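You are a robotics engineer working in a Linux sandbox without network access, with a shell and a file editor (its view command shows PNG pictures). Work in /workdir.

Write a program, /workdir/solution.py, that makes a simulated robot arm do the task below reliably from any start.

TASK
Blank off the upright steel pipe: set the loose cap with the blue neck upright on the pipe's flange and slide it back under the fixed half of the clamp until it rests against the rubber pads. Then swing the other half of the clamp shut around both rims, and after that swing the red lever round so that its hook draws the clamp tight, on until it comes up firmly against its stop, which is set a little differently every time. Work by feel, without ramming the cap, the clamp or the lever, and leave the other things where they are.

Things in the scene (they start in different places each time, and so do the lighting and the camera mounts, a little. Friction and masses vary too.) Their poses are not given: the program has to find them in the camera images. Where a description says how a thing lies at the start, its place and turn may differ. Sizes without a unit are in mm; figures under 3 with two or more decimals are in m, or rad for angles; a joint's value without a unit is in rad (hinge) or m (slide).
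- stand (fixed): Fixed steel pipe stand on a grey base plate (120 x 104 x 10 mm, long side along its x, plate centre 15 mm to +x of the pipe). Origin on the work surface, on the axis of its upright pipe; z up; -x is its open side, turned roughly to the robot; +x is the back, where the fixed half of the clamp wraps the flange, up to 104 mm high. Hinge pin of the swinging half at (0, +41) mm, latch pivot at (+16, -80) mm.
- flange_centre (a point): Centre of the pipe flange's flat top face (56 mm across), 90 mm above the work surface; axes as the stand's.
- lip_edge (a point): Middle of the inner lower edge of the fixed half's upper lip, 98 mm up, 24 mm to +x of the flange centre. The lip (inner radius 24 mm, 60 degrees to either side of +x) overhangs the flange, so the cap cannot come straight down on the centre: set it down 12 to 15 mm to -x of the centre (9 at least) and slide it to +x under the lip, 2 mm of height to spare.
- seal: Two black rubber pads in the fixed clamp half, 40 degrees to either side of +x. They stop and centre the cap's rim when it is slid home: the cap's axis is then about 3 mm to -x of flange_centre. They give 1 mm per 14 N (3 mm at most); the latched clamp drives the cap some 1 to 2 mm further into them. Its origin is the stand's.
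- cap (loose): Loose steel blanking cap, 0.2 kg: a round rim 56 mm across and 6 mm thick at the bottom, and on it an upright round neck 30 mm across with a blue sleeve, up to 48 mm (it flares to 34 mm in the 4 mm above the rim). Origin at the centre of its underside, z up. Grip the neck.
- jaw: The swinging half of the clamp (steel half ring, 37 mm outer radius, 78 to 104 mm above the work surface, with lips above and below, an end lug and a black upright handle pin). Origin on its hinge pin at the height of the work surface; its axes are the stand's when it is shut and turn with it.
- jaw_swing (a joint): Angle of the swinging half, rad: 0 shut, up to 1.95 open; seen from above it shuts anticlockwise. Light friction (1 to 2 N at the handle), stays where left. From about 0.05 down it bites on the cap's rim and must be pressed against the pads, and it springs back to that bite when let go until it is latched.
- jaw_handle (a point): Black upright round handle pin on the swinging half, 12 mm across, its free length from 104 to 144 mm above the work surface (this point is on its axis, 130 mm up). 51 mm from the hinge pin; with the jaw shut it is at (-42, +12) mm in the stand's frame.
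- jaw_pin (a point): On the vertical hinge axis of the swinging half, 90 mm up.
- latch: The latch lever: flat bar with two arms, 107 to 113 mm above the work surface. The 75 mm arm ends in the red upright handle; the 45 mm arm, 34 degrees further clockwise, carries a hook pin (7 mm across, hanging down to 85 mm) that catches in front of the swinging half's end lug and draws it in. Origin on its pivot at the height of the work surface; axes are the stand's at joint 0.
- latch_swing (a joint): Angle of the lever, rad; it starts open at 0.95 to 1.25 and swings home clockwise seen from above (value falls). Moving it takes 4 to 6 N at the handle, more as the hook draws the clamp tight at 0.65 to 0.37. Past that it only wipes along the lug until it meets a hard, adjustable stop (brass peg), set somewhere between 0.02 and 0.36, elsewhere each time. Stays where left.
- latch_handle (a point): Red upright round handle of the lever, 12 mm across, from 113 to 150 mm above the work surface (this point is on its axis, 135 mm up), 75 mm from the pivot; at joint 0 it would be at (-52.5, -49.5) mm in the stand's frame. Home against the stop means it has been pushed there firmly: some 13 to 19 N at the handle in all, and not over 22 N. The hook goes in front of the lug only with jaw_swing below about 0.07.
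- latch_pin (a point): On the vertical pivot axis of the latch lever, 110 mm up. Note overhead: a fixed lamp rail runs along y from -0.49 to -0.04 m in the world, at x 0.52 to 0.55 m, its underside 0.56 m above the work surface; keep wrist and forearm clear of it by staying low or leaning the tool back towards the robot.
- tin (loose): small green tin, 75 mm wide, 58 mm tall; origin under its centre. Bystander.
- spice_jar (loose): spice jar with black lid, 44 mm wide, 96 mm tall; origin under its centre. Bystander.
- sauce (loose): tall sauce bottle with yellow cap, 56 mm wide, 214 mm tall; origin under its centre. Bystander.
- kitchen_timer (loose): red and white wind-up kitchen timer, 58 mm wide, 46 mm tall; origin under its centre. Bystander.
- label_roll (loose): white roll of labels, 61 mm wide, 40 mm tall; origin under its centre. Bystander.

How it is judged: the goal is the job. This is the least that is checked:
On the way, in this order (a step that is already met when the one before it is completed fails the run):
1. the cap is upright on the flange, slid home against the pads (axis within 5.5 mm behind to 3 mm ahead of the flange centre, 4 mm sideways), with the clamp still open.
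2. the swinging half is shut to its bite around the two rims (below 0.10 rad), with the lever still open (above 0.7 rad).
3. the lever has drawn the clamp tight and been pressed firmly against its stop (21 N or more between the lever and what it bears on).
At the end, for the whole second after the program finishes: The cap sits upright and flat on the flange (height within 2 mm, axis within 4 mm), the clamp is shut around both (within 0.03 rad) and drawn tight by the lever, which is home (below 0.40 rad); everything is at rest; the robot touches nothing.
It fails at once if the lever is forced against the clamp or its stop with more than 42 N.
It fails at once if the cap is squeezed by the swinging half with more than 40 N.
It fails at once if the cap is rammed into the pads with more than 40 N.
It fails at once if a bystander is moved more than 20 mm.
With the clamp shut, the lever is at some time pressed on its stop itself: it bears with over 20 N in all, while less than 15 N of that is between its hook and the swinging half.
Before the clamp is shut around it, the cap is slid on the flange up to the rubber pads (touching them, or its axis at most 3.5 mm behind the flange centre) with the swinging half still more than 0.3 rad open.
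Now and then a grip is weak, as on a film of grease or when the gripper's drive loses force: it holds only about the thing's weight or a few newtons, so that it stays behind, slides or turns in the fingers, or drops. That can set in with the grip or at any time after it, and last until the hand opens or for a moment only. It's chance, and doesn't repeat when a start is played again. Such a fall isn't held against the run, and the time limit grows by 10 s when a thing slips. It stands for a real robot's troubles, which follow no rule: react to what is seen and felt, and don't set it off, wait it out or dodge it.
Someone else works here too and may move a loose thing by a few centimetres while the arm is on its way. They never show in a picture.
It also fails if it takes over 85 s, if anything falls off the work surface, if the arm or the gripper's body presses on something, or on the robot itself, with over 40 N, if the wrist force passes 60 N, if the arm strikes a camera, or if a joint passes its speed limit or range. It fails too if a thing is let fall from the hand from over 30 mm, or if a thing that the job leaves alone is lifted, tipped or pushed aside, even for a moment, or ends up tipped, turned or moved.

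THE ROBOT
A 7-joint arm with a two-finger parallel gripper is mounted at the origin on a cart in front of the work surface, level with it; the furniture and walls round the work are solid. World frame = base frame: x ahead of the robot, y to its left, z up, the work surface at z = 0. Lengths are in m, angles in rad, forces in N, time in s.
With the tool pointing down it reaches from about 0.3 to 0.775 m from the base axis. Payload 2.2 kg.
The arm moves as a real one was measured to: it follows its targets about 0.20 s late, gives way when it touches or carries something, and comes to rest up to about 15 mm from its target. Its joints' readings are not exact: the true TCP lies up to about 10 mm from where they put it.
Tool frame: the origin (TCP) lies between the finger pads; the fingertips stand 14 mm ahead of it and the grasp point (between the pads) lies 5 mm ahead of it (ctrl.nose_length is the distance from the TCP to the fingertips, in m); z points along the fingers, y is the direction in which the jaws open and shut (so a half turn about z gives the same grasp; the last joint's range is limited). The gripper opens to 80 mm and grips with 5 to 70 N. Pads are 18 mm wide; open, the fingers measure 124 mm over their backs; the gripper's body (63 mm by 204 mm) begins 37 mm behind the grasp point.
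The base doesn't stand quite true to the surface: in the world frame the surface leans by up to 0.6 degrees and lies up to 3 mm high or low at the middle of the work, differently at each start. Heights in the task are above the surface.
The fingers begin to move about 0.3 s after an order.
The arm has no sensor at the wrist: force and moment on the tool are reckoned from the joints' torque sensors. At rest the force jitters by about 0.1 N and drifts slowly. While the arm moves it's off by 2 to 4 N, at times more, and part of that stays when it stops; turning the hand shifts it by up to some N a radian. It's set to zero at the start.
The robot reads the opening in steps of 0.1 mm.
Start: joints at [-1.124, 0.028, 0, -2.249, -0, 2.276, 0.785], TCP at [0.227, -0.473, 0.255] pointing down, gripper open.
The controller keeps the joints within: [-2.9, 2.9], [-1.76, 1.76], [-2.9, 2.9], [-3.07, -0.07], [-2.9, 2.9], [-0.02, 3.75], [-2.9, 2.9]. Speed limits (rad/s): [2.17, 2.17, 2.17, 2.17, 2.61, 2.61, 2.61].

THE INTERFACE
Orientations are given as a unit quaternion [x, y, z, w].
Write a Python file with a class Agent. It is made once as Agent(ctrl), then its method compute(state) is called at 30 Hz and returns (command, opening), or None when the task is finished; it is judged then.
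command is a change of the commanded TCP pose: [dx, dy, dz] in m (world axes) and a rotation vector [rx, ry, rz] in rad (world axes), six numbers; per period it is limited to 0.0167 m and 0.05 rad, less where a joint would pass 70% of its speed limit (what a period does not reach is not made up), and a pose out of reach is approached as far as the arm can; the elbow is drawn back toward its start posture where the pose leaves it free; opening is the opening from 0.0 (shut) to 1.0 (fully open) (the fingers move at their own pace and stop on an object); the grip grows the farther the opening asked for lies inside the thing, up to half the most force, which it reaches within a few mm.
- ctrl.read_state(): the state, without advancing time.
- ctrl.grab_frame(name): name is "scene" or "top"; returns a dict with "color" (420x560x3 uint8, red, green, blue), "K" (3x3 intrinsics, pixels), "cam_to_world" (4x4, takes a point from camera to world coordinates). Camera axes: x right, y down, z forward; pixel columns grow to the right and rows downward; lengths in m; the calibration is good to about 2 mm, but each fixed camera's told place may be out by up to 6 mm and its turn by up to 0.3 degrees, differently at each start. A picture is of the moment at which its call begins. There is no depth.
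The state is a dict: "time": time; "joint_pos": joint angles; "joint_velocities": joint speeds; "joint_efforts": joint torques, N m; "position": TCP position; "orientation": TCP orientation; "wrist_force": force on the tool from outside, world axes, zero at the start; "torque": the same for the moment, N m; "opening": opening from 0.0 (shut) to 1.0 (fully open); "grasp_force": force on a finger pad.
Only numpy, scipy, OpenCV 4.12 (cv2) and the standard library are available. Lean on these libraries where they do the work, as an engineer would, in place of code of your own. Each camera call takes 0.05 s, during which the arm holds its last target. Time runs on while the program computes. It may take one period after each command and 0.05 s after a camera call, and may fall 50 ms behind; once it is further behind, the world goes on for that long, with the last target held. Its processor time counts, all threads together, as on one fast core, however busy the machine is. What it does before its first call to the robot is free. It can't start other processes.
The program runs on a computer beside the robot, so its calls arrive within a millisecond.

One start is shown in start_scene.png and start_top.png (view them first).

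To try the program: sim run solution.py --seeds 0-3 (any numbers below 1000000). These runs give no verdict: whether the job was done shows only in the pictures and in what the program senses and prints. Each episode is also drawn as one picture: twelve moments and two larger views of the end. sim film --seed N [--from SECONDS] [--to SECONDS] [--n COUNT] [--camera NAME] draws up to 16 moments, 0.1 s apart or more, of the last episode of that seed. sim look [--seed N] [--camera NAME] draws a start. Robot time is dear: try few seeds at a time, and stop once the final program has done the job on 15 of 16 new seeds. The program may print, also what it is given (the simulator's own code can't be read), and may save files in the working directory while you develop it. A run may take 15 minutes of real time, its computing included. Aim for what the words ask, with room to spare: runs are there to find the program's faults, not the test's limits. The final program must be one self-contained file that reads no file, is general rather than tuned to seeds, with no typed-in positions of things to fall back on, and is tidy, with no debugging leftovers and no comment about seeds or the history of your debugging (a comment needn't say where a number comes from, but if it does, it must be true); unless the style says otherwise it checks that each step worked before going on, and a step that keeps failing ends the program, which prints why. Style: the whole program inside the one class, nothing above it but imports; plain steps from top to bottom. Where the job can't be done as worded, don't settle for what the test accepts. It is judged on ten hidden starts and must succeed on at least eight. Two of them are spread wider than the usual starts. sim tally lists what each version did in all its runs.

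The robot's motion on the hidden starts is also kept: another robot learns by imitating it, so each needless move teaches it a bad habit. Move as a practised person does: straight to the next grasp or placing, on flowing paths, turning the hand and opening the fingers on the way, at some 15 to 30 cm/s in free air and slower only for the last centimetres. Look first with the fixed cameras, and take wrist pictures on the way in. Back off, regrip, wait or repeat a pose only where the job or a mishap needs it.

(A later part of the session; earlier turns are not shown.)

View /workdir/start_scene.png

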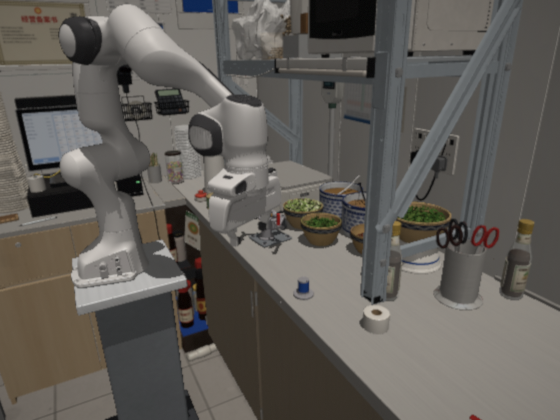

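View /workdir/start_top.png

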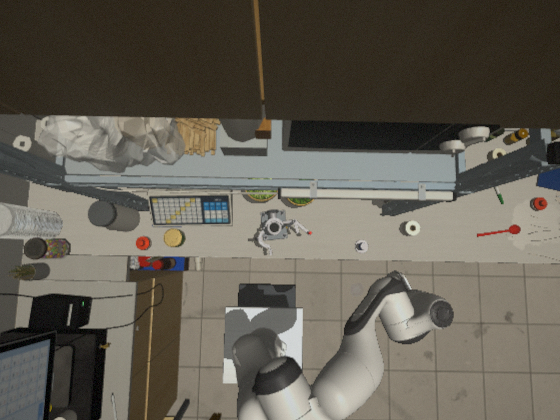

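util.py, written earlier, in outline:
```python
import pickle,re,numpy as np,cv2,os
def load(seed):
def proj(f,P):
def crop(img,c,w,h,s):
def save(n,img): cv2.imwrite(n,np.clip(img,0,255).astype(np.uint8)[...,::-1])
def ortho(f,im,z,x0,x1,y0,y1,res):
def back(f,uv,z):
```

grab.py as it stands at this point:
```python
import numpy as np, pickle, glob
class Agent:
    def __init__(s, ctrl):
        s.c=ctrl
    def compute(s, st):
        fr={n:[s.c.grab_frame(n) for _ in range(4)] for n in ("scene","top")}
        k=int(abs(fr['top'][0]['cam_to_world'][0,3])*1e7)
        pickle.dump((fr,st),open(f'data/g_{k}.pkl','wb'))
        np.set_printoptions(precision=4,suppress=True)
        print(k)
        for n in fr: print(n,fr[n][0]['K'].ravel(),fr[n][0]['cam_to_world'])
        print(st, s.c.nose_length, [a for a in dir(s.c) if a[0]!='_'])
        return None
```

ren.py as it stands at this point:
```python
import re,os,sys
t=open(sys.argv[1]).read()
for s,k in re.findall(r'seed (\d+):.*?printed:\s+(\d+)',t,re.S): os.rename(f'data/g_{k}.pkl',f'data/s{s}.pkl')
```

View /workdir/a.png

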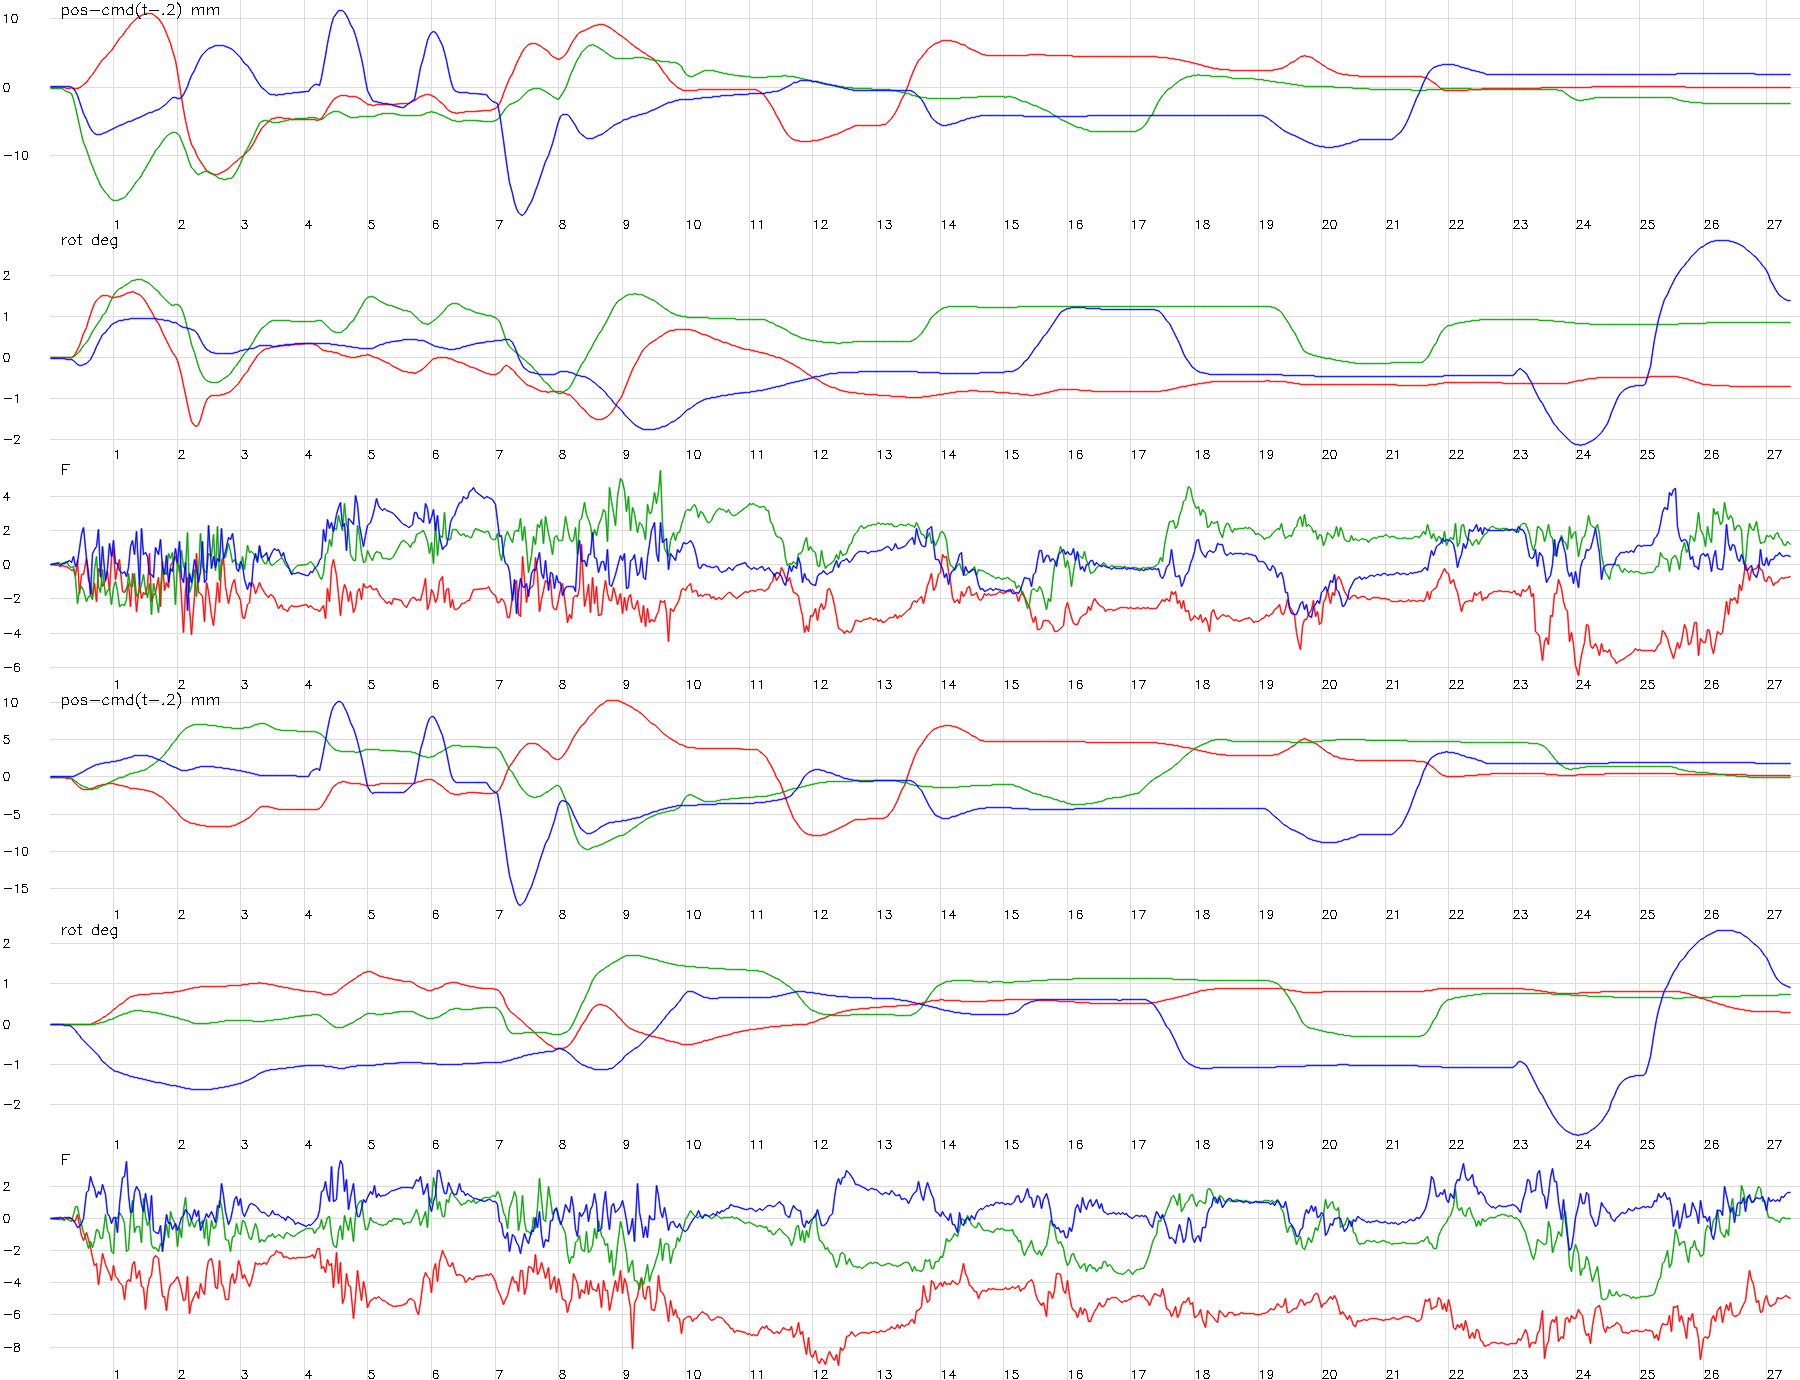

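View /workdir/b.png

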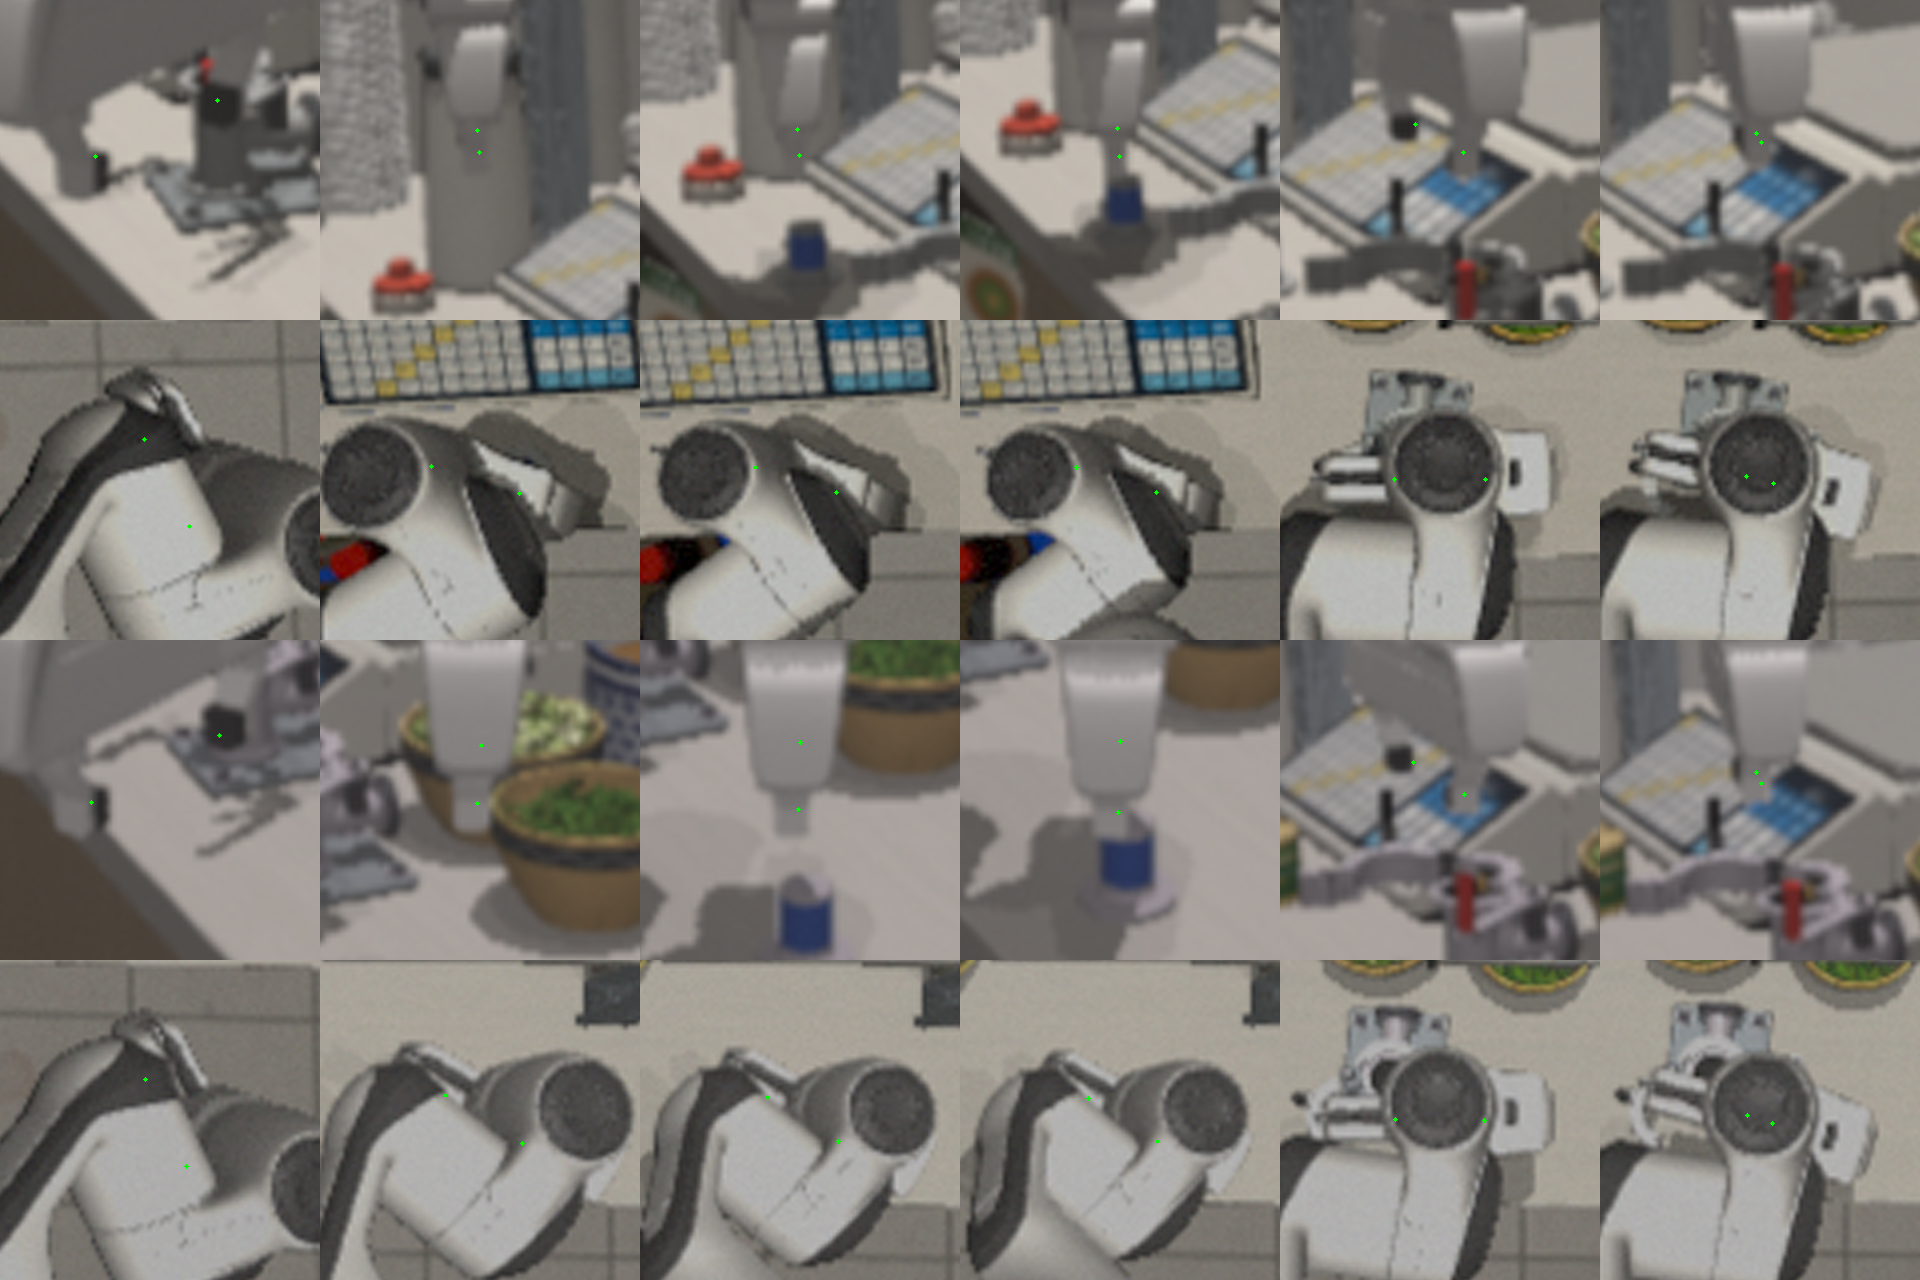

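```bash
cd /workdir; python3 - <<'E'
from util import *
from scipy.spatial.transform import Rotation as R
from scipy.optimize import least_squares
from scipy.ndimage import map_coordinates as mc
np.set_printoptions(precision=2,suppress=True,linewidth=170)
for side in 'LR':
    log,fr=pickle.load(open(f'data/p_{side}.pkl','rb'))
    g=lambda k:np.array([a[k] for a,_ in log])
    F,T,V=g('wrist_force'),g('torque'),g('joint_velocities');M=R.from_quat(g('orientation')).as_matrix()
    A=np.c_[np.ones(len(F)),M[:,0,0],M[:,1,0]];s=slice(300,None)
    for nm,B in (('yaw',A),('+T',np.c_[A,T]),('+V',np.c_[A,np.tanh(V/.02)]),('+TV',np.c_[A,T,np.tanh(V/.02)])):
        c=np.linalg.lstsq(B[s],F[s],rcond=None)[0];print(side,nm,(F-B@c)[s].std(0))
        if nm in('yaw','+T'):print(c.T)
    print('T',T[s].std(0),T[s].mean(0))
    obs=[]
    for tag,n,st,f in fr:
        if n!='top':continue
        Mx=R.from_quat(st['orientation']).as_matrix();p=st['position']-.26*Mx[:,2];gi=f['color'].mean(2)
        a=np.linspace(0,6.283,48,endpoint=False);ring=np.c_[np.cos(a),np.sin(a),0*a];best=(-1e9,)
        G=np.stack(np.meshgrid(*[np.arange(-.02,.02,.0005)]*2,[0]),-1).reshape(-1,3)
        for r in np.arange(.028,.042,.001):
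            v=lambda rr:mc(gi,proj(f,(p+G[:,None]+ring*rr).reshape(-1,3))[:,::-1].T,order=1).reshape(len(G),-1).mean(1)
            sc=v(r+.002)-v(r-.002);i=sc.argmax()
            if sc[i]>best[0]:best=(sc[i],r*1e3,G[i]*1e3)
        print(tag,p,best)
for s in range(8):
    fr,st=pickle.load(open(f'data/s{s}.pkl','rb'));f=fr['top'][0];p=st['position']+[0,0,.26];gi=f['color'].mean(2);sc=v(.036)-v(.032);print(s,sc.max(),G[sc.argmax()]*1e3)
E
```

```text
L yaw [0.85 1.22 1.07]
[[ 2.81 -5.1  -5.92]
 [-3.18  4.58  0.19]
 [ 4.28 -4.27  0.13]]
L +T [0.35 0.37 0.82]
[[ 1.15 -1.51 -0.92  0.57 -5.43 -3.99]
 [-3.68  3.32 -0.83  5.41 -0.87  5.57]
 [ 4.72 -4.41  2.62  4.91 -1.57 -5.14]]
L +V [0.79 1.05 0.88]
L +TV [0.29 0.31 0.68]
T [0.16 0.16 0.09] [0.19 0.29 0.19]
start [ 0.23 -0.47  0.51] (np.float64(48.10101275903047), np.float64(33.0), array([-1.5, -8. ,  0. ]))
high [0.41 0.26 0.48] (np.float64(55.97789433296302), np.float64(34.0), array([-0.5,  3.5,  0. ]))
mid [0.41 0.27 0.39] (np.float64(54.83309181923774), np.float64(34.0), array([-0.5,  3.5,  0. ]))
low [0.41 0.27 0.35] (np.float64(53.216403434923905), np.float64(33.0), array([-1.,  3.,  0.]))
stand [ 0.43 -0.05  0.47] (np.float64(51.61948190279096), np.float64(34.0), array([ 0.5, -1. ,  0. ]))
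end [ 0.43 -0.05  0.47] (np.float64(53.92861443613045), np.float64(34.0), array([ 0.5, -1. ,  0. ]))
R yaw [1.12 1.32 0.88]
[[-0.84 -5.13 -3.07]
 [-1.35  0.47 -4.22]
 [ 3.6  -2.94 -1.27]]
R +T [0.39 0.56 0.57]
[[ 3.56 -4.82 -1.01  0.19 -3.43  1.91]
 [-0.78 -0.66 -2.7   4.18  0.5  -1.36]
 [ 0.89 -2.38 -3.1  -2.05  1.36 -0.56]]
R +V [0.81 1.11 0.78]
R +TV [0.34 0.49 0.5 ]
T [0.29 0.22 0.27] [-0.27  0.96 -0.8 ]
start [ 0.23 -0.47  0.51] (np.float64(42.725904150004425), np.float64(33.0), array([-2. , -9.5,  0. ]))
high [ 0.43 -0.35  0.48] (np.float64(52.54282079892178), np.float64(34.0), array([ 1., -7.,  0.]))
mid [ 0.44 -0.35  0.39] (np.float64(52.26613763817927), np.float64(33.0), array([ 0.5, -6.5,  0. ]))
low [ 0.44 -0.35  0.35] (np.float64(47.51020019669362), np.float64(34.0), array([ 1. , -6.5,  0. ]))
stand [ 0.44 -0.05  0.47] (np.float64(46.33099940877413), np.float64(34.0), array([ 0.5, -1.5,  0. ]))
end [ 0.43 -0.05  0.47] (np.float64(45.88117156665726), np.float64(34.0), array([ 0.5, -2. ,  0. ]))
0 49.086826708704706 [-0.5 -7.   0. ]
1 43.77570840985106 [-5.5  0.   0. ]
2 58.29828172955962 [ 1. -7.  0.]
3 48.930166545736185 [ -2.  -12.5   0. ]
4 51.40753133390852 [-8.5 -3.   0. ]
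5 46.16614178969718 [-3.5 -4.5  0. ]
6 41.279474237668936 [ -2. -10.   0.]
7 44.36595821845059 [-1.5 -9.   0. ]
```

```bash
cd /workdir; cat > solution.py <<'E'
from collections import deque

import cv2
import numpy as np
from numpy.linalg import norm
from scipy.optimize import least_squares
from scipy.spatial.transform import Rotation


class Agent:
    """Caps the pipe, shuts the clamp and latches it.

    The cameras bring the hand to within a few millimetres; the rest is done by feel.
    Every step is a generator that yields one command per control period.
    """

    class Failed(Exception):
        """A step could not be done."""

    # Hinged parts in the stand's frame: pivot, handle at joint 0, and the sense in
    # which the joint's value grows (+1 is anticlockwise from above).
    JAW = (np.array([0.0, 0.041]), np.array([-0.042, 0.012]), -1)
    LEVER = (np.array([0.016, -0.080]), np.array([-0.0525, -0.0495]), 1)
    FLANGE_Z = 0.090
    SET_DOWN = 0.017       # the cap lands this far in front of the flange centre
    SEATED = 0.0025        # and stops this far in front of it, pressed on the pads
    GRIP_Z = 0.038         # TCP above the cap's underside
    HANDLE_Z = 0.138       # TCP height when pushing a handle
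    CRUISE_Z = 0.210       # TCP height at which a carried cap clears both handles
    FULL_WIDTH = 0.080
    FORK_WIDTH = 0.028     # finger gap round a handle
    FORK_PLAY = 0.008      # room this leaves on either side of the handle
    PERIOD = 1 / 30

    def __init__(self, ctrl):
        self.ctrl = ctrl
        self.state = ctrl.read_state()
        self.dt = self.PERIOD
        self.width = self.FULL_WIDTH
        self.target = np.array(self.state["position"])   # commanded TCP position
        self.lagged = np.tile(self.target, (2, 1))       # the same through the arm's lag
        self.velocity = np.zeros(3)
        self.yaw = self.yaw_lagged = self.yaw_goal = self.hand().as_euler("xyz")[2]
        self.yaw_rate = 0.0
        self.recent = deque(maxlen=30)
        self.tare = np.zeros(3)
        # Where each camera sees the hand, less where the joints put it.
        self.skew = {"top": np.zeros(3), "scene": None}
        self.steps = self.job()

    def compute(self, state):
        self.dt = np.clip(state["time"] - self.state["time"], self.PERIOD, 0.1)
        self.state = state
        self.recent.append(state)
        try:
            return next(self.steps, None)
        except self.Failed as reason:
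            print(f"Stopped: {reason}")
            return None

    # ------------------------------------------------------------------ the job

    def job(self):
        top = self.look("top")
        self.find_stand(top)
        cap = self.find_cap(top)
        yield from self.pick_cap(cap)
        yield from self.carry_cap()
        yield from self.set_cap_down()
        yield from self.slide_cap_home()
        yield from self.shut_jaw()
        yield from self.latch()
        yield from self.rise(self.CRUISE_Z)
        yield from self.pause(0.3)

    def pick_cap(self, cap):
        """Go to the cap, watching it on the way, and grip its neck."""
        scene = self.look("scene")
        eye = scene["cam_to_world"][:3, 3]
        seen = self.find_cap(scene, cap)
        mismatch = None if seen is None else seen - cap
        # Half a radian off the scene camera's line of sight, the far pad shows.
        self.yaw_goal = self.bearing(cap - eye) - np.pi / 2 + 0.5
        goal = cap - self.skew["top"] + [0, 0, self.GRIP_Z]
        fresh = False
        for tick, command in enumerate(self.reach(goal, 0.085)):
            yield command
            here = self.state["position"]
            distance = norm(goal[:2] - here[:2])
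            if tick % 6 or distance > 0.45 or here[2] < 0.08:
                continue
            if tick % 12:
                top = self.look("top")
                again = self.find_cap(top, cap) if distance > 0.2 else None
                if again is not None:
                    if fresh and norm(again - cap) < 0.006:
                        mismatch = seen - again
                    cap, seen, fresh = again, None, False
            else:
                again = self.find_cap(self.look("scene"), cap)
                fresh = again is not None
                if fresh:
                    seen = again
                    if mismatch is not None and norm(seen - mismatch - cap) > 0.008:
                        cap = seen - mismatch
            place = cap - self.skew["top"]
            if seen is not None and self.skew["scene"] is not None:
                place += self.across(seen - self.skew["scene"] - place, seen - eye)
            goal[:] = [*place[:2], self.GRIP_Z + np.clip(place[2], -0.006, 0.006)]
        self.width = 0.0
        for _ in range(60):
            yield self.drive(4 * (goal - self.ahead()))
            if self.state["grasp_force"] > 2 and abs(self.change("opening", 3)) < 0.004:
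                break
        return self.holding()

    def carry_cap(self):
        """Carry the cap to just above the open side of the flange."""
        self.yaw_goal = self.stand_yaw
        self.centre = (self.stand_seen - self.skew["top"])[:2]
        height = self.FLANGE_Z + self.GRIP_Z + 0.020
        goal = np.r_[self.on_stand([-self.SET_DOWN, 0]), height]
        yield from self.rise(self.GRIP_Z + 0.03)
        looks = [0.015, 0.08]
        for command in self.reach(goal, height + 0.012):
            yield command
            if looks and norm((goal - self.state["position"])[:2]) < looks[-1]:
                looks.pop()
                self.look("top")
                self.centre = (self.stand_seen - self.skew["top"])[:2]
                goal[:2] = self.on_stand([-self.SET_DOWN, 0])
        return True

    def set_cap_down(self):
        """Lower the cap until the flange bears it."""
        self.tare = self.mean("wrist_force", 8)
        spot = self.on_stand([-self.SET_DOWN, 0])
        for _ in range(120):
            yield self.drive(np.r_[3 * (spot - self.ahead()[:2]), -0.025])
            if self.force()[2] > 4 and self.change("position", 3)[2] > -0.0008:
                return True
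        return False

    def slide_cap_home(self):
        """Slide the cap under the lip up to the pads, letting them centre it, and let go."""
        inward = np.r_[self.turned([1, 0], self.stand_yaw), 0]
        side = np.cross([0, 0, 1], inward)
        for _ in range(180):
            force = self.force()
            push, nudge = -force @ inward, force @ side
            yield self.drive(inward * np.clip(0.004 * (11 - push), -0.02, 0.022)
                             + side * 0.003 * (nudge - np.clip(nudge, -1, 1))
                             + [0, 0, 0.002 * (force[2] - 5)])
            if push > 8.5 and norm(self.change("position", 8)) < 0.0006:
                break
        self.centre = (self.state["position"] + self.hand().apply([0, 0, self.GRIP_Z])
                       + self.SEATED * inward)[:2]
        self.width = 0.052
        for _ in range(30):
            yield self.drive(4 * (self.state["position"] - self.target))
            if self.gap() > 0.040:
                break
        return True

    def shut_jaw(self):
        """Push the swinging half round until it bites on the rims."""
        yield from self.straddle(self.JAW, self.jaw_angle, self.jaw_yaw(self.jaw_angle))
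        self.jaw_angle = yield from self.swing(self.JAW, 8.0, 0.15, self.jaw_yaw)
        yield from self.ease_off(self.JAW, self.jaw_angle)

    def latch(self):
        """Push the lever round until it stands firmly against its stop."""
        yield from self.straddle(self.LEVER, self.lever_angle, self.jaw_yaw(0))
        self.lever_angle = yield from self.swing(self.LEVER, 16.5, 0.5, lambda a: self.jaw_yaw(0))
        yield from self.ease_off(self.LEVER, self.lever_angle)

    # ------------------------------------------------------------------ handles

    def jaw_yaw(self, angle):
        """Hand yaw that keeps a pad behind the jaw's handle and the fingers off the cap."""
        return self.stand_yaw + 0.1 - 0.45 * angle

    def on_stand(self, point):
        return self.centre + self.turned(point, self.stand_yaw)

    def handle(self, part, angle):
        """A part's handle in the stand's frame."""
        pivot, home, sense = part
        return pivot + self.turned(home - pivot, sense * angle)

    def straddle(self, part, angle, yaw):
        """Hop over to a handle and come down with a finger on either side of it."""
        yield from self.rise(0.165)
        self.width, self.yaw_goal = self.FORK_WIDTH, yaw
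        goal = np.r_[self.on_stand(self.handle(part, angle)), self.HANDLE_Z]
        yield from self.reach(goal, 0.175, 0.185)
        self.tare = self.mean("wrist_force", 20)

    def swing(self, part, firmness, slow_below, yaw_at):
        """Push a handle along its arc until it stands still under the given force."""
        pivot, home, sense = part
        axis, radius = self.on_stand(pivot), norm(home - pivot)
        zero = self.stand_yaw + self.bearing(home - pivot)
        before = None
        for _ in range(360):
            pin = self.state["position"] + self.hand().apply([0, sense * self.FORK_PLAY, 0])
            spoke = pin[:2] - axis
            angle = sense * self.bearing(self.turned(spoke, -zero))
            outward = spoke / norm(spoke)
            onward = self.turned(outward, -sense * np.pi / 2)
            push = -self.force()[:2] @ onward
            if push > firmness - 1 and norm(self.change("position", 10)[:2]) < 0.0006:
                return angle
            pace = np.interp(angle, [slow_below, slow_below + 0.45], [0.022, 0.07])
            flow = onward * min(pace, pace / 7 * (firmness - push))
            flow += 3 * (radius - norm(spoke)) * outward
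            # The target leads the yielding arm, and that lead has to turn with the arc.
            if before is not None:
                lead = (self.target - self.state["position"])[:2]
                flow += (self.turned(lead, sense * (angle - before)) - lead) / self.dt
            before, self.yaw_goal = angle, yaw_at(max(angle - 0.2, 0))
            yield self.drive(np.r_[flow, 3 * (self.HANDLE_Z - self.ahead()[2])])
        return angle

    def ease_off(self, part, angle):
        """Take the load off a handle and bring the pad away from it."""
        goal = self.state["position"] + self.hand().apply([0, part[2] * self.FORK_PLAY / 2, 0])
        while norm(goal - self.target) > 0.003:
            yield self.drive(self.limited(8 * (goal - self.target), 0.08))

    # ------------------------------------------------------------------ moving

    def rise(self, height):
        while self.ahead()[2] < height:
            yield self.drive([0, 0, 0.15])

    def pause(self, seconds):
        for _ in range(round(seconds / self.PERIOD)):
            yield self.drive(np.zeros(3))

    def reach(self, goal, hover, cruise=CRUISE_Z):
        """Arch over to a goal, which may shift meanwhile; sink below hover once lined up."""
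        for _ in range(360):
            here = self.ahead()
            way = goal[:2] - here[:2]
            distance = norm(way)
            if distance < 0.003 and abs(goal[2] - here[2]) < 0.004:
                return
            height = np.interp(distance, [0.004, 0.010, 0.06], [goal[2], hover, cruise])
            pace = min(np.sqrt(0.8 * distance), 5 * distance,
                       np.interp(height - here[2], [0.02, 0.14], [0.28, 0.08]))
            climb = np.clip(5 * (height - here[2]), -0.15, 0.22)
            yield self.drive(np.r_[way * pace / max(distance, 1e-6), climb])
        raise self.Failed("the arm does not get to its goal")

    def drive(self, velocity):
        """One period's command: ease into a velocity, keep the hand upright, turn it."""
        dt = self.dt
        self.velocity += self.limited(velocity - self.velocity, 1.0 * dt)
        move = self.limited(self.velocity * dt, 0.016)
        follow = 1 - np.exp(-dt / 0.11)
        self.lagged[0] += follow * (self.target - self.lagged[0])
        self.lagged[1] += follow * (self.lagged[0] - self.lagged[1])
        self.target += move

        rate = np.clip(5 * (self.yaw_goal - self.yaw), -1.2, 1.2)
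        self.yaw_rate += np.clip(rate - self.yaw_rate, -5 * dt, 5 * dt)
        turn = np.clip(self.yaw_rate * dt, -0.045, 0.045)
        self.yaw_lagged += (1 - np.exp(-dt / 0.22)) * (self.yaw - self.yaw_lagged)
        self.yaw += turn
        upright = Rotation.from_euler("xz", [np.pi, self.yaw_lagged])
        twist = 1.5 * dt * (upright * self.hand().inv()).as_rotvec() + [0, 0, turn]
        return np.r_[move, twist], self.width / self.FULL_WIDTH

    # ------------------------------------------------------------------ feeling

    def hand(self):
        return Rotation.from_quat(self.state["orientation"])

    def ahead(self):
        """Where the TCP will be once the arm has caught up with its commands."""
        return self.state["position"] + self.target - self.lagged[1]

    def gap(self):
        return self.state["opening"] * self.FULL_WIDTH

    def holding(self):
        return 0.026 < self.gap() < 0.036

    def mean(self, key, periods):
        return np.mean([state[key] for state in list(self.recent)[-periods:]], axis=0)

    def change(self, key, periods):
        return self.state[key] - list(self.recent)[-periods - 1:][0][key]

    def force(self):
        return self.mean("wrist_force", 3) - self.tare

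    # ------------------------------------------------------------------ seeing

    def look(self, camera):
        """Take a picture, and measure the camera's skew on the hand if that shows."""
        state = self.ctrl.read_state()
        view = dict(self.ctrl.grab_frame(camera))
        red, green, blue = cv2.split(view["color"].astype(np.float32))
        view["grey"] = (red + green + blue) / 3
        view["blue"] = (blue - (red + green) / 2) / (view["grey"] + 20)
        view["red"] = (red - np.maximum(green, blue)) / (view["grey"] + 60)
        view["black"] = 40 / (np.maximum(np.maximum(red, green), blue) + 20)
        tcp, hand = state["position"], Rotation.from_quat(state["orientation"])
        if camera == "top":
            # The dark round cover on top of the wrist lies on the tool's axis.
            cover = tcp + hand.apply([0, 0, -0.274])
            seen, score = self.match(view, "grey", [(self.rings(0.034, 0), -1)], cover, 0.025, 1)
            if score > 0.6:
                self.skew["top"] = seen - cover
        else:
            eye = view["cam_to_world"][:3, 3]
            pad = tcp + hand.apply([0, -state["opening"] * self.FULL_WIDTH / 2 - 0.002, 0.005])
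            box = hand.apply([[x, y, z] for x in (-0.009, 0.009) for y in (-0.002, 0.002)
                              for z in (-0.009, 0.009)])
            seen, score = self.match(view, "black", [(box, 1)], pad, 0.02, 2)
            if score > 0.75:
                self.skew["scene"] = self.across(seen - pad, seen - eye)
        return view

    def find_stand(self, top):
        """Find the pipe's dark bore and both handles; they give the stand's pose."""
        pin = [(self.rings(0.006, -0.018, 0.018), 1)]
        mouth = [(self.rings(0.028, 0), -0.1), (self.rings(0.019, 0), 1)]
        bores = [self.match(top, "black", mouth, spot, 0.012, 0)
                 for spot in self.spots(top, "black", 3.0, self.FLANGE_Z)]
        reds = [self.match(top, "red", pin, spot, 0.008, 4)
                for spot in self.spots(top, "red", 1.0, 0.132)]
        pairs = [(a + b, bore, red) for bore, a in bores for red, b in reds
                 if min(a, b) > 0.7 and 0.115 < norm((red - bore)[:2]) < 0.152]
        if not pairs:
            raise self.Failed("the stand is not to be seen")
        _, self.stand_seen, red = max(pairs, key=lambda pair: pair[0])
        self.centre = self.stand_seen[:2]

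        def miss(part, yaw, angle, seen):
            return self.centre + self.turned(self.handle(part, angle), yaw) - seen[:2]

        self.stand_yaw, lever = least_squares(
            lambda x: 1e3 * miss(self.LEVER, *x, red), [0, 1.1]).x
        angles = np.linspace(0.9, 2.05, 40)
        arc = np.array([[*self.on_stand(self.handle(self.JAW, a)), 0.126] for a in angles])
        pixels = self.project(top, arc)[None].astype(np.float32)
        darkest = cv2.remap(top["black"], pixels, None, cv2.INTER_LINEAR).argmax()
        black, _ = self.match(top, "black", pin, arc[darkest], 0.005, 1)
        fit = least_squares(lambda x: 1e3 * np.r_[miss(self.LEVER, x[0], x[1], red),
                                                  miss(self.JAW, x[0], x[2], black)],
                            [self.stand_yaw, lever, angles[darkest]])
        self.stand_yaw, self.lever_angle, self.jaw_angle = fit.x

    def find_cap(self, view, near=None):
        """The upright cap's place on the work surface as this camera sees it, or None."""
        shape = [(self.rings(0.028, 0, 0.006), 0.15), (self.rings(0.015, 0.010, 0.046), 1),
                 (self.rings(0.015, 0.046, 0.048), 0.15)]
        found = [self.match(view, "blue", shape, spot * [1, 1, 0], 0.02, 2)
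                 for spot in self.spots(view, "blue", 1.5, 0.028, near)]
        place, score = max(found, key=lambda item: item[1], default=(None, 0))
        return place if score > 0.7 else None

    def spots(self, view, tint, size, height, near=None):
        """The strongest blobs of a tint within the arm's reach, as points at a height."""
        image = cv2.GaussianBlur(view[tint], (0, 0), size)
        image -= cv2.blur(image, (int(8 * size) + 1,) * 2)
        rows, columns = np.nonzero((image == cv2.dilate(image, np.ones((9, 9)))) & (image > 0.02))
        order = np.argsort(-image[rows, columns])
        points = self.unproject(view, np.c_[columns, rows][order], height)
        keep = (points[:, 0] > 0.25) & (norm(points[:, :2], axis=1) < 0.775)
        if near is None:
            return points[keep][:30]
        return points[keep & (norm((points - near)[:, :2], axis=1) < 0.12)][:5]

    def match(self, view, tint, shape, origin, search, margin):
        """Draw a shape as the camera would see it and slide it over the picture.

        The shape is a list of (corners of a convex body about the origin, shade). Returns
        the origin that fits best, at the same height, and the correlation there.
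        """
        zoom = 4
        outlines = [self.project(view, origin + corners) for corners, _ in shape]
        low = np.floor(np.vstack(outlines).min(axis=0)) - margin
        size = (np.ceil(np.vstack(outlines).max(axis=0)) + margin + 1 - low).astype(int)
        drawing = np.zeros(size[::-1] * zoom, np.float32)
        for outline, (_, shade) in zip(outlines, shape):
            corners = np.round(((outline - low + 0.5) * zoom - 0.5) * 16).astype(np.int32)
            cv2.fillConvexPoly(drawing, cv2.convexHull(corners), shade, shift=4)
        drawing = cv2.GaussianBlur(drawing, (0, 0), 0.6 * zoom)
        slack = int(np.ceil(search * view["K"][0, 0] / norm(origin - view["cam_to_world"][:3, 3])))
        patch = cv2.getRectSubPix(view[tint], (size + 2 * slack).tolist(),
                                  (low + (size - 1) / 2).tolist())
        patch = cv2.resize(patch, None, fx=zoom, fy=zoom, interpolation=cv2.INTER_CUBIC)
        _, score, _, best = cv2.minMaxLoc(cv2.matchTemplate(patch, drawing, cv2.TM_CCOEFF_NORMED))
        pixel = self.project(view, origin[None]) + np.array(best) / zoom - slack
        return self.unproject(view, pixel, origin[2])[0], score

    # ------------------------------------------------------------------ geometry

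    @staticmethod
    def project(view, points):
        pose = view["cam_to_world"]
        rays = (points - pose[:3, 3]) @ pose[:3, :3] @ view["K"].T
        return rays[:, :2] / rays[:, 2:]

    @staticmethod
    def unproject(view, pixels, height):
        pose = view["cam_to_world"]
        rays = np.c_[pixels, np.ones(len(pixels))] @ np.linalg.inv(view["K"]).T @ pose[:3, :3].T
        return pose[:3, 3] + rays * (height - pose[2, 3]) / rays[:, 2:]

    @staticmethod
    def rings(radius, *heights):
        return np.array([[radius * np.cos(a), radius * np.sin(a), z]
                         for z in heights for a in np.arange(24) * np.pi / 12])

    @staticmethod
    def turned(vector, angle):
        cos, sin = np.cos(angle), np.sin(angle)
        return np.array([[cos, -sin], [sin, cos]]) @ vector

    @staticmethod
    def bearing(vector):
        return np.arctan2(vector[1], vector[0])

    @staticmethod
    def across(vector, ray):
        return vector - ray * (vector @ ray) / (ray @ ray)

    @staticmethod
    def limited(vector, most):
        return vector * min(1.0, most / max(norm(vector), 1e-9))
E
sim run grab.py --seeds 8-31 > grab.log; python3 ren.py grab.log
cat > off.py <<'E'
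from util import *
import time,sys
from solution import Agent
np.set_printoptions(precision=3,suppress=True,linewidth=200)
class C:
    def __init__(s,k): s.fr,s.st=pickle.load(open(f'data/s{k}.pkl','rb'))
    def read_state(s): return s.st
    def grab_frame(s,n): return s.fr[n][0]
from scipy.ndimage import map_coordinates as mc
tiles=[]
for k in range(32):
    a=Agent(C(k));sc=[];m=a.match
    def mm(*x):
        r=m(*x);sc.append(r[1]);return r
    a.match=mm;t=time.process_time()
    top=a.look('top');d=sc[0];a.find_stand(top);sc.clear();cap=a.find_cap(top);t=time.process_time()-t;s1=np.sort(sc)[::-1][:3];sc.clear()
    scn=a.look('scene');p=sc[0];sc.clear();c2=a.find_cap(scn);s2=np.sort(sc)[::-1][:3]
    # plate edge yaw as an independent check
    im=np.mean([f['color'] for f in a.ctrl.fr['top']],0);b=(im[...,2]-im[...,0])/im.sum(2);best=(-9,)
    def rect(e):
        u=np.linspace(-1,1,20);return np.r_[np.c_[.015+.055*u,0*u+.052+e],np.c_[.015+.055*u,0*u-.052-e],np.c_[0*u+.075+e,.047*u],np.c_[0*u-.045-e,.047*u]]
    for y in a.stand_yaw+np.arange(-.12,.12,.004):
        v=lambda e:mc(b,proj(top,np.c_[a.centre+a.turned(rect(e).T,y).T,np.full(80,.01)])[:,::-1].T,order=1).mean()
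        best=max(best,(v(-.002)-v(.002),y))
    print(k,a.centre,'yaw %.2f (%.3f) lev %.2f jaw %.2f'%(a.stand_yaw,a.stand_yaw-best[1],a.lever_angle,a.jaw_angle),'disc %.2f pad %.2f'%(d,p),cap,s1,c2,s2,'%.2f'%t)
    o=ortho(top,top['color'],.126,a.centre[0]-.11,a.centre[0]+.09,a.centre[1]-.16,a.centre[1]+.12,.0012)[:166,:233].copy()
    for P in(a.centre,a.on_stand(a.handle(a.JAW,a.jaw_angle)),a.on_stand(a.handle(a.LEVER,a.lever_angle)),a.on_stand(a.LEVER[0]),a.on_stand(a.JAW[0])):
        cv2.circle(o,(round((a.centre[1]+.12-P[1])/.0012),round((a.centre[0]+.09-P[0])/.0012)),1,(0,255,0),-1)
    tiles.append(o)
save('a.png',np.vstack([np.hstack(tiles[i:i+8]) for i in range(0,32,8)]))
E
python3 off.py
```

View /workdir/a.png

```text
0 [ 0.454 -0.091] yaw -0.27 (-0.024) lev 1.30 jaw 1.38 disc 0.89 pad 0.91 [0.408 0.371 0.   ] [0.922 0.664 0.664] None [0.578 0.472 0.45 ] 0.09
1 [ 0.475 -0.016] yaw 0.22 (-0.000) lev 1.12 jaw 1.66 disc 0.88 pad 0.89 [0.41  0.313 0.   ] [0.94  0.663 0.661] None [0.463 0.454 0.438] 0.08
2 [ 0.475 -0.008] yaw -0.23 (-0.020) lev 1.14 jaw 1.74 disc 0.87 pad 0.91 [0.41  0.373 0.   ] [0.906 0.63  0.63 ] None [0.566 0.509 0.506] 0.08
3 [ 0.469 -0.091] yaw 0.04 (-0.008) lev 1.10 jaw 1.57 disc 0.87 pad 0.90 [0.43  0.353 0.   ] [0.93 0.67 0.67] None [0.496 0.467 0.458] 0.08
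4 [ 0.469 -0.036] yaw -0.23 (-0.004) lev 1.11 jaw 1.48 disc 0.83 pad 0.90 [0.419 0.383 0.   ] [0.928 0.673 0.671] None [0.576 0.522 0.47 ] 0.08
5 [ 0.468 -0.07 ] yaw -0.09 (0.008) lev 1.00 jaw 1.81 disc 0.78 pad 0.88 [ 0.401 -0.387  0.   ] [0.884 0.583 0.582] [ 0.401 -0.394  0.   ] [0.878 0.509 0.49 ] 0.08
6 [ 0.477 -0.   ] yaw -0.06 (-0.000) lev 1.00 jaw 1.53 disc 0.85 pad 0.90 [ 0.44  -0.352  0.   ] [0.919 0.628 0.62 ] [ 0.445 -0.334  0.   ] [0.924 0.563 0.514] 0.08
7 [ 0.465 -0.021] yaw -0.15 (-0.016) lev 1.12 jaw 1.50 disc 0.84 pad 0.89 [0.409 0.272 0.   ] [0.841 0.659 0.658] None [0.598 0.456 0.447] 0.08
8 [0.473 0.048] yaw 0.14 (-0.004) lev 1.11 jaw 1.29 disc 0.83 pad 0.93 [ 0.409 -0.386  0.   ] [0.882 0.6   0.598] [ 0.417 -0.38   0.   ] [0.919 0.499 0.484] 0.08
9 [ 0.482 -0.037] yaw 0.13 (-0.008) lev 1.18 jaw 1.74 disc 0.87 pad 0.86 [ 0.409 -0.343  0.   ] [0.943 0.591 0.566] [ 0.406 -0.33   0.   ] [0.898 0.506 0.487] 0.08
10 [0.489 0.027] yaw -0.18 (0.004) lev 1.06 jaw 1.46 disc 0.84 pad 0.91 [0.426 0.341 0.   ] [0.955 0.642 0.64 ] None [0.563 0.51  0.463] 0.08
11 [ 0.461 -0.034] yaw -0.26 (-0.000) lev 1.07 jaw 1.50 disc 0.90 pad 0.94 [ 0.403 -0.275  0.   ] [0.942 0.608 0.607] [ 0.401 -0.279  0.   ] [0.895 0.575 0.509] 0.08
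12 [0.47  0.047] yaw -0.16 (0.004) lev 1.13 jaw 1.80 disc 0.84 pad 0.93 [0.432 0.275 0.   ] [0.869 0.624 0.612] None [0.56  0.468 0.443] 0.08
13 [0.492 0.01 ] yaw -0.13 (-0.008) lev 0.99 jaw 1.82 disc 0.87 pad 0.92 [0.412 0.349 0.   ] [0.94  0.68  0.677] None [0.546 0.459 0.449] 0.08
14 [ 0.479 -0.058] yaw 0.18 (0.004) lev 1.00 jaw 1.23 disc 0.81 pad 0.89 [ 0.411 -0.328  0.   ] [0.97  0.607 0.605] [ 0.413 -0.318  0.   ] [0.944 0.625 0.471] 0.08
15 [ 0.45  -0.077] yaw -0.23 (-0.000) lev 1.07 jaw 1.69 disc 0.79 pad 0.90 None [0.588 0.586 0.585] [ 0.389 -0.406  0.   ] [0.883 0.577 0.564] 0.08
16 [ 0.465 -0.05 ] yaw -0.08 (0.004) lev 1.20 jaw 1.43 disc 0.86 pad 0.90 [0.418 0.322 0.   ] [0.87  0.623 0.618] None [0.521 0.493 0.478] 0.07
17 [0.485 0.018] yaw -0.09 (-0.028) lev 1.10 jaw 1.64 disc 0.89 pad 0.91 [ 0.407 -0.422  0.   ] [0.957 0.673 0.67 ] [ 0.415 -0.422  0.   ] [0.885 0.488 0.483] 0.08
18 [ 0.479 -0.009] yaw -0.21 (-0.008) lev 1.09 jaw 1.26 disc 0.84 pad 0.91 [ 0.427 -0.266  0.   ] [0.943 0.579 0.575] [ 0.429 -0.27   0.   ] [0.935 0.555 0.537] 0.08
19 [ 0.481 -0.001] yaw -0.22 (-0.008) lev 1.10 jaw 1.55 disc 0.82 pad 0.92 None [0.623 0.621 0.571] [ 0.401 -0.264  0.   ] [0.878 0.463 0.445] 0.08
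20 [ 0.476 -0.028] yaw 0.01 (-0.016) lev 1.10 jaw 1.62 disc 0.82 pad 0.72 [ 0.447 -0.358  0.   ] [0.95  0.675 0.604] [ 0.455 -0.341  0.   ] [0.925 0.515 0.5  ] 0.08
21 [ 0.482 -0.027] yaw -0.22 (-0.012) lev 1.20 jaw 1.46 disc 0.85 pad 0.91 [ 0.45  -0.355  0.   ] [0.956 0.663 0.661] [ 0.457 -0.336  0.   ] [0.909 0.555 0.551] 0.08
22 [0.46  0.029] yaw 0.06 (-0.012) lev 1.24 jaw 1.44 disc 0.83 pad 0.92 [ 0.416 -0.304  0.   ] [0.909 0.69  0.69 ] [ 0.413 -0.304  0.   ] [0.93  0.567 0.491] 0.08
23 [0.487 0.033] yaw -0.22 (0.012) lev 1.24 jaw 1.12 disc 0.86 pad 0.91 [0.41  0.375 0.   ] [0.946 0.634 0.624] None [0.591 0.503 0.471] 0.07
24 [0.458 0.017] yaw -0.00 (-0.040) lev 1.18 jaw 1.63 disc 0.83 pad 0.94 [0.398 0.351 0.   ] [0.867 0.687 0.684] None [0.519 0.455 0.438] 0.08
25 [ 0.452 -0.093] yaw -0.08 (-0.000) lev 1.14 jaw 1.55 disc 0.89 pad 0.89 [0.387 0.277 0.   ] [0.951 0.63  0.63 ] None [0.546 0.475 0.457] 0.08
26 [0.468 0.019] yaw 0.10 (0.012) lev 1.16 jaw 1.30 disc 0.81 pad 0.93 [ 0.525 -0.306  0.   ] [0.941 0.638 0.634] [ 0.524 -0.309  0.   ] [0.897 0.502 0.472] 0.08
27 [ 0.493 -0.021] yaw -0.09 (-0.012) lev 0.99 jaw 1.57 disc 0.85 pad 0.89 [0.419 0.246 0.   ] [0.966 0.637 0.626] None [0.453 0.442 0.441] 0.07
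28 [0.493 0.047] yaw -0.24 (-0.004) lev 1.11 jaw 1.65 disc 0.87 pad 0.90 [0.417 0.33  0.   ] [0.914 0.595 0.582] None [0.457 0.438 0.428] 0.08
29 [ 0.468 -0.037] yaw -0.12 (0.008) lev 1.15 jaw 1.82 disc 0.85 pad 0.94 [0.403 0.355 0.   ] [0.943 0.681 0.681] None [0.438 0.426 0.421] 0.07
30 [ 0.478 -0.042] yaw 0.06 (-0.000) lev 1.18 jaw 1.27 disc 0.78 pad 0.83 [ 0.466 -0.3    0.   ] [0.961 0.591 0.584] [ 0.475 -0.297  0.   ] [0.893 0.524 0.475] 0.07
31 [0.486 0.003] yaw -0.03 (-0.004) lev 1.14 jaw 1.78 disc 0.84 pad 0.87 [0.417 0.214 0.   ] [0.945 0.596 0.545] None [0.552 0.549 0.477] 0.07
/workdir/off.py:19: RuntimeWarning: invalid value encountered in divide
  im=np.mean([f['color'] for f in a.ctrl.fr['top']],0);b=(im[...,2]-im[...,0])/im.sum(2);best=(-9,)
```

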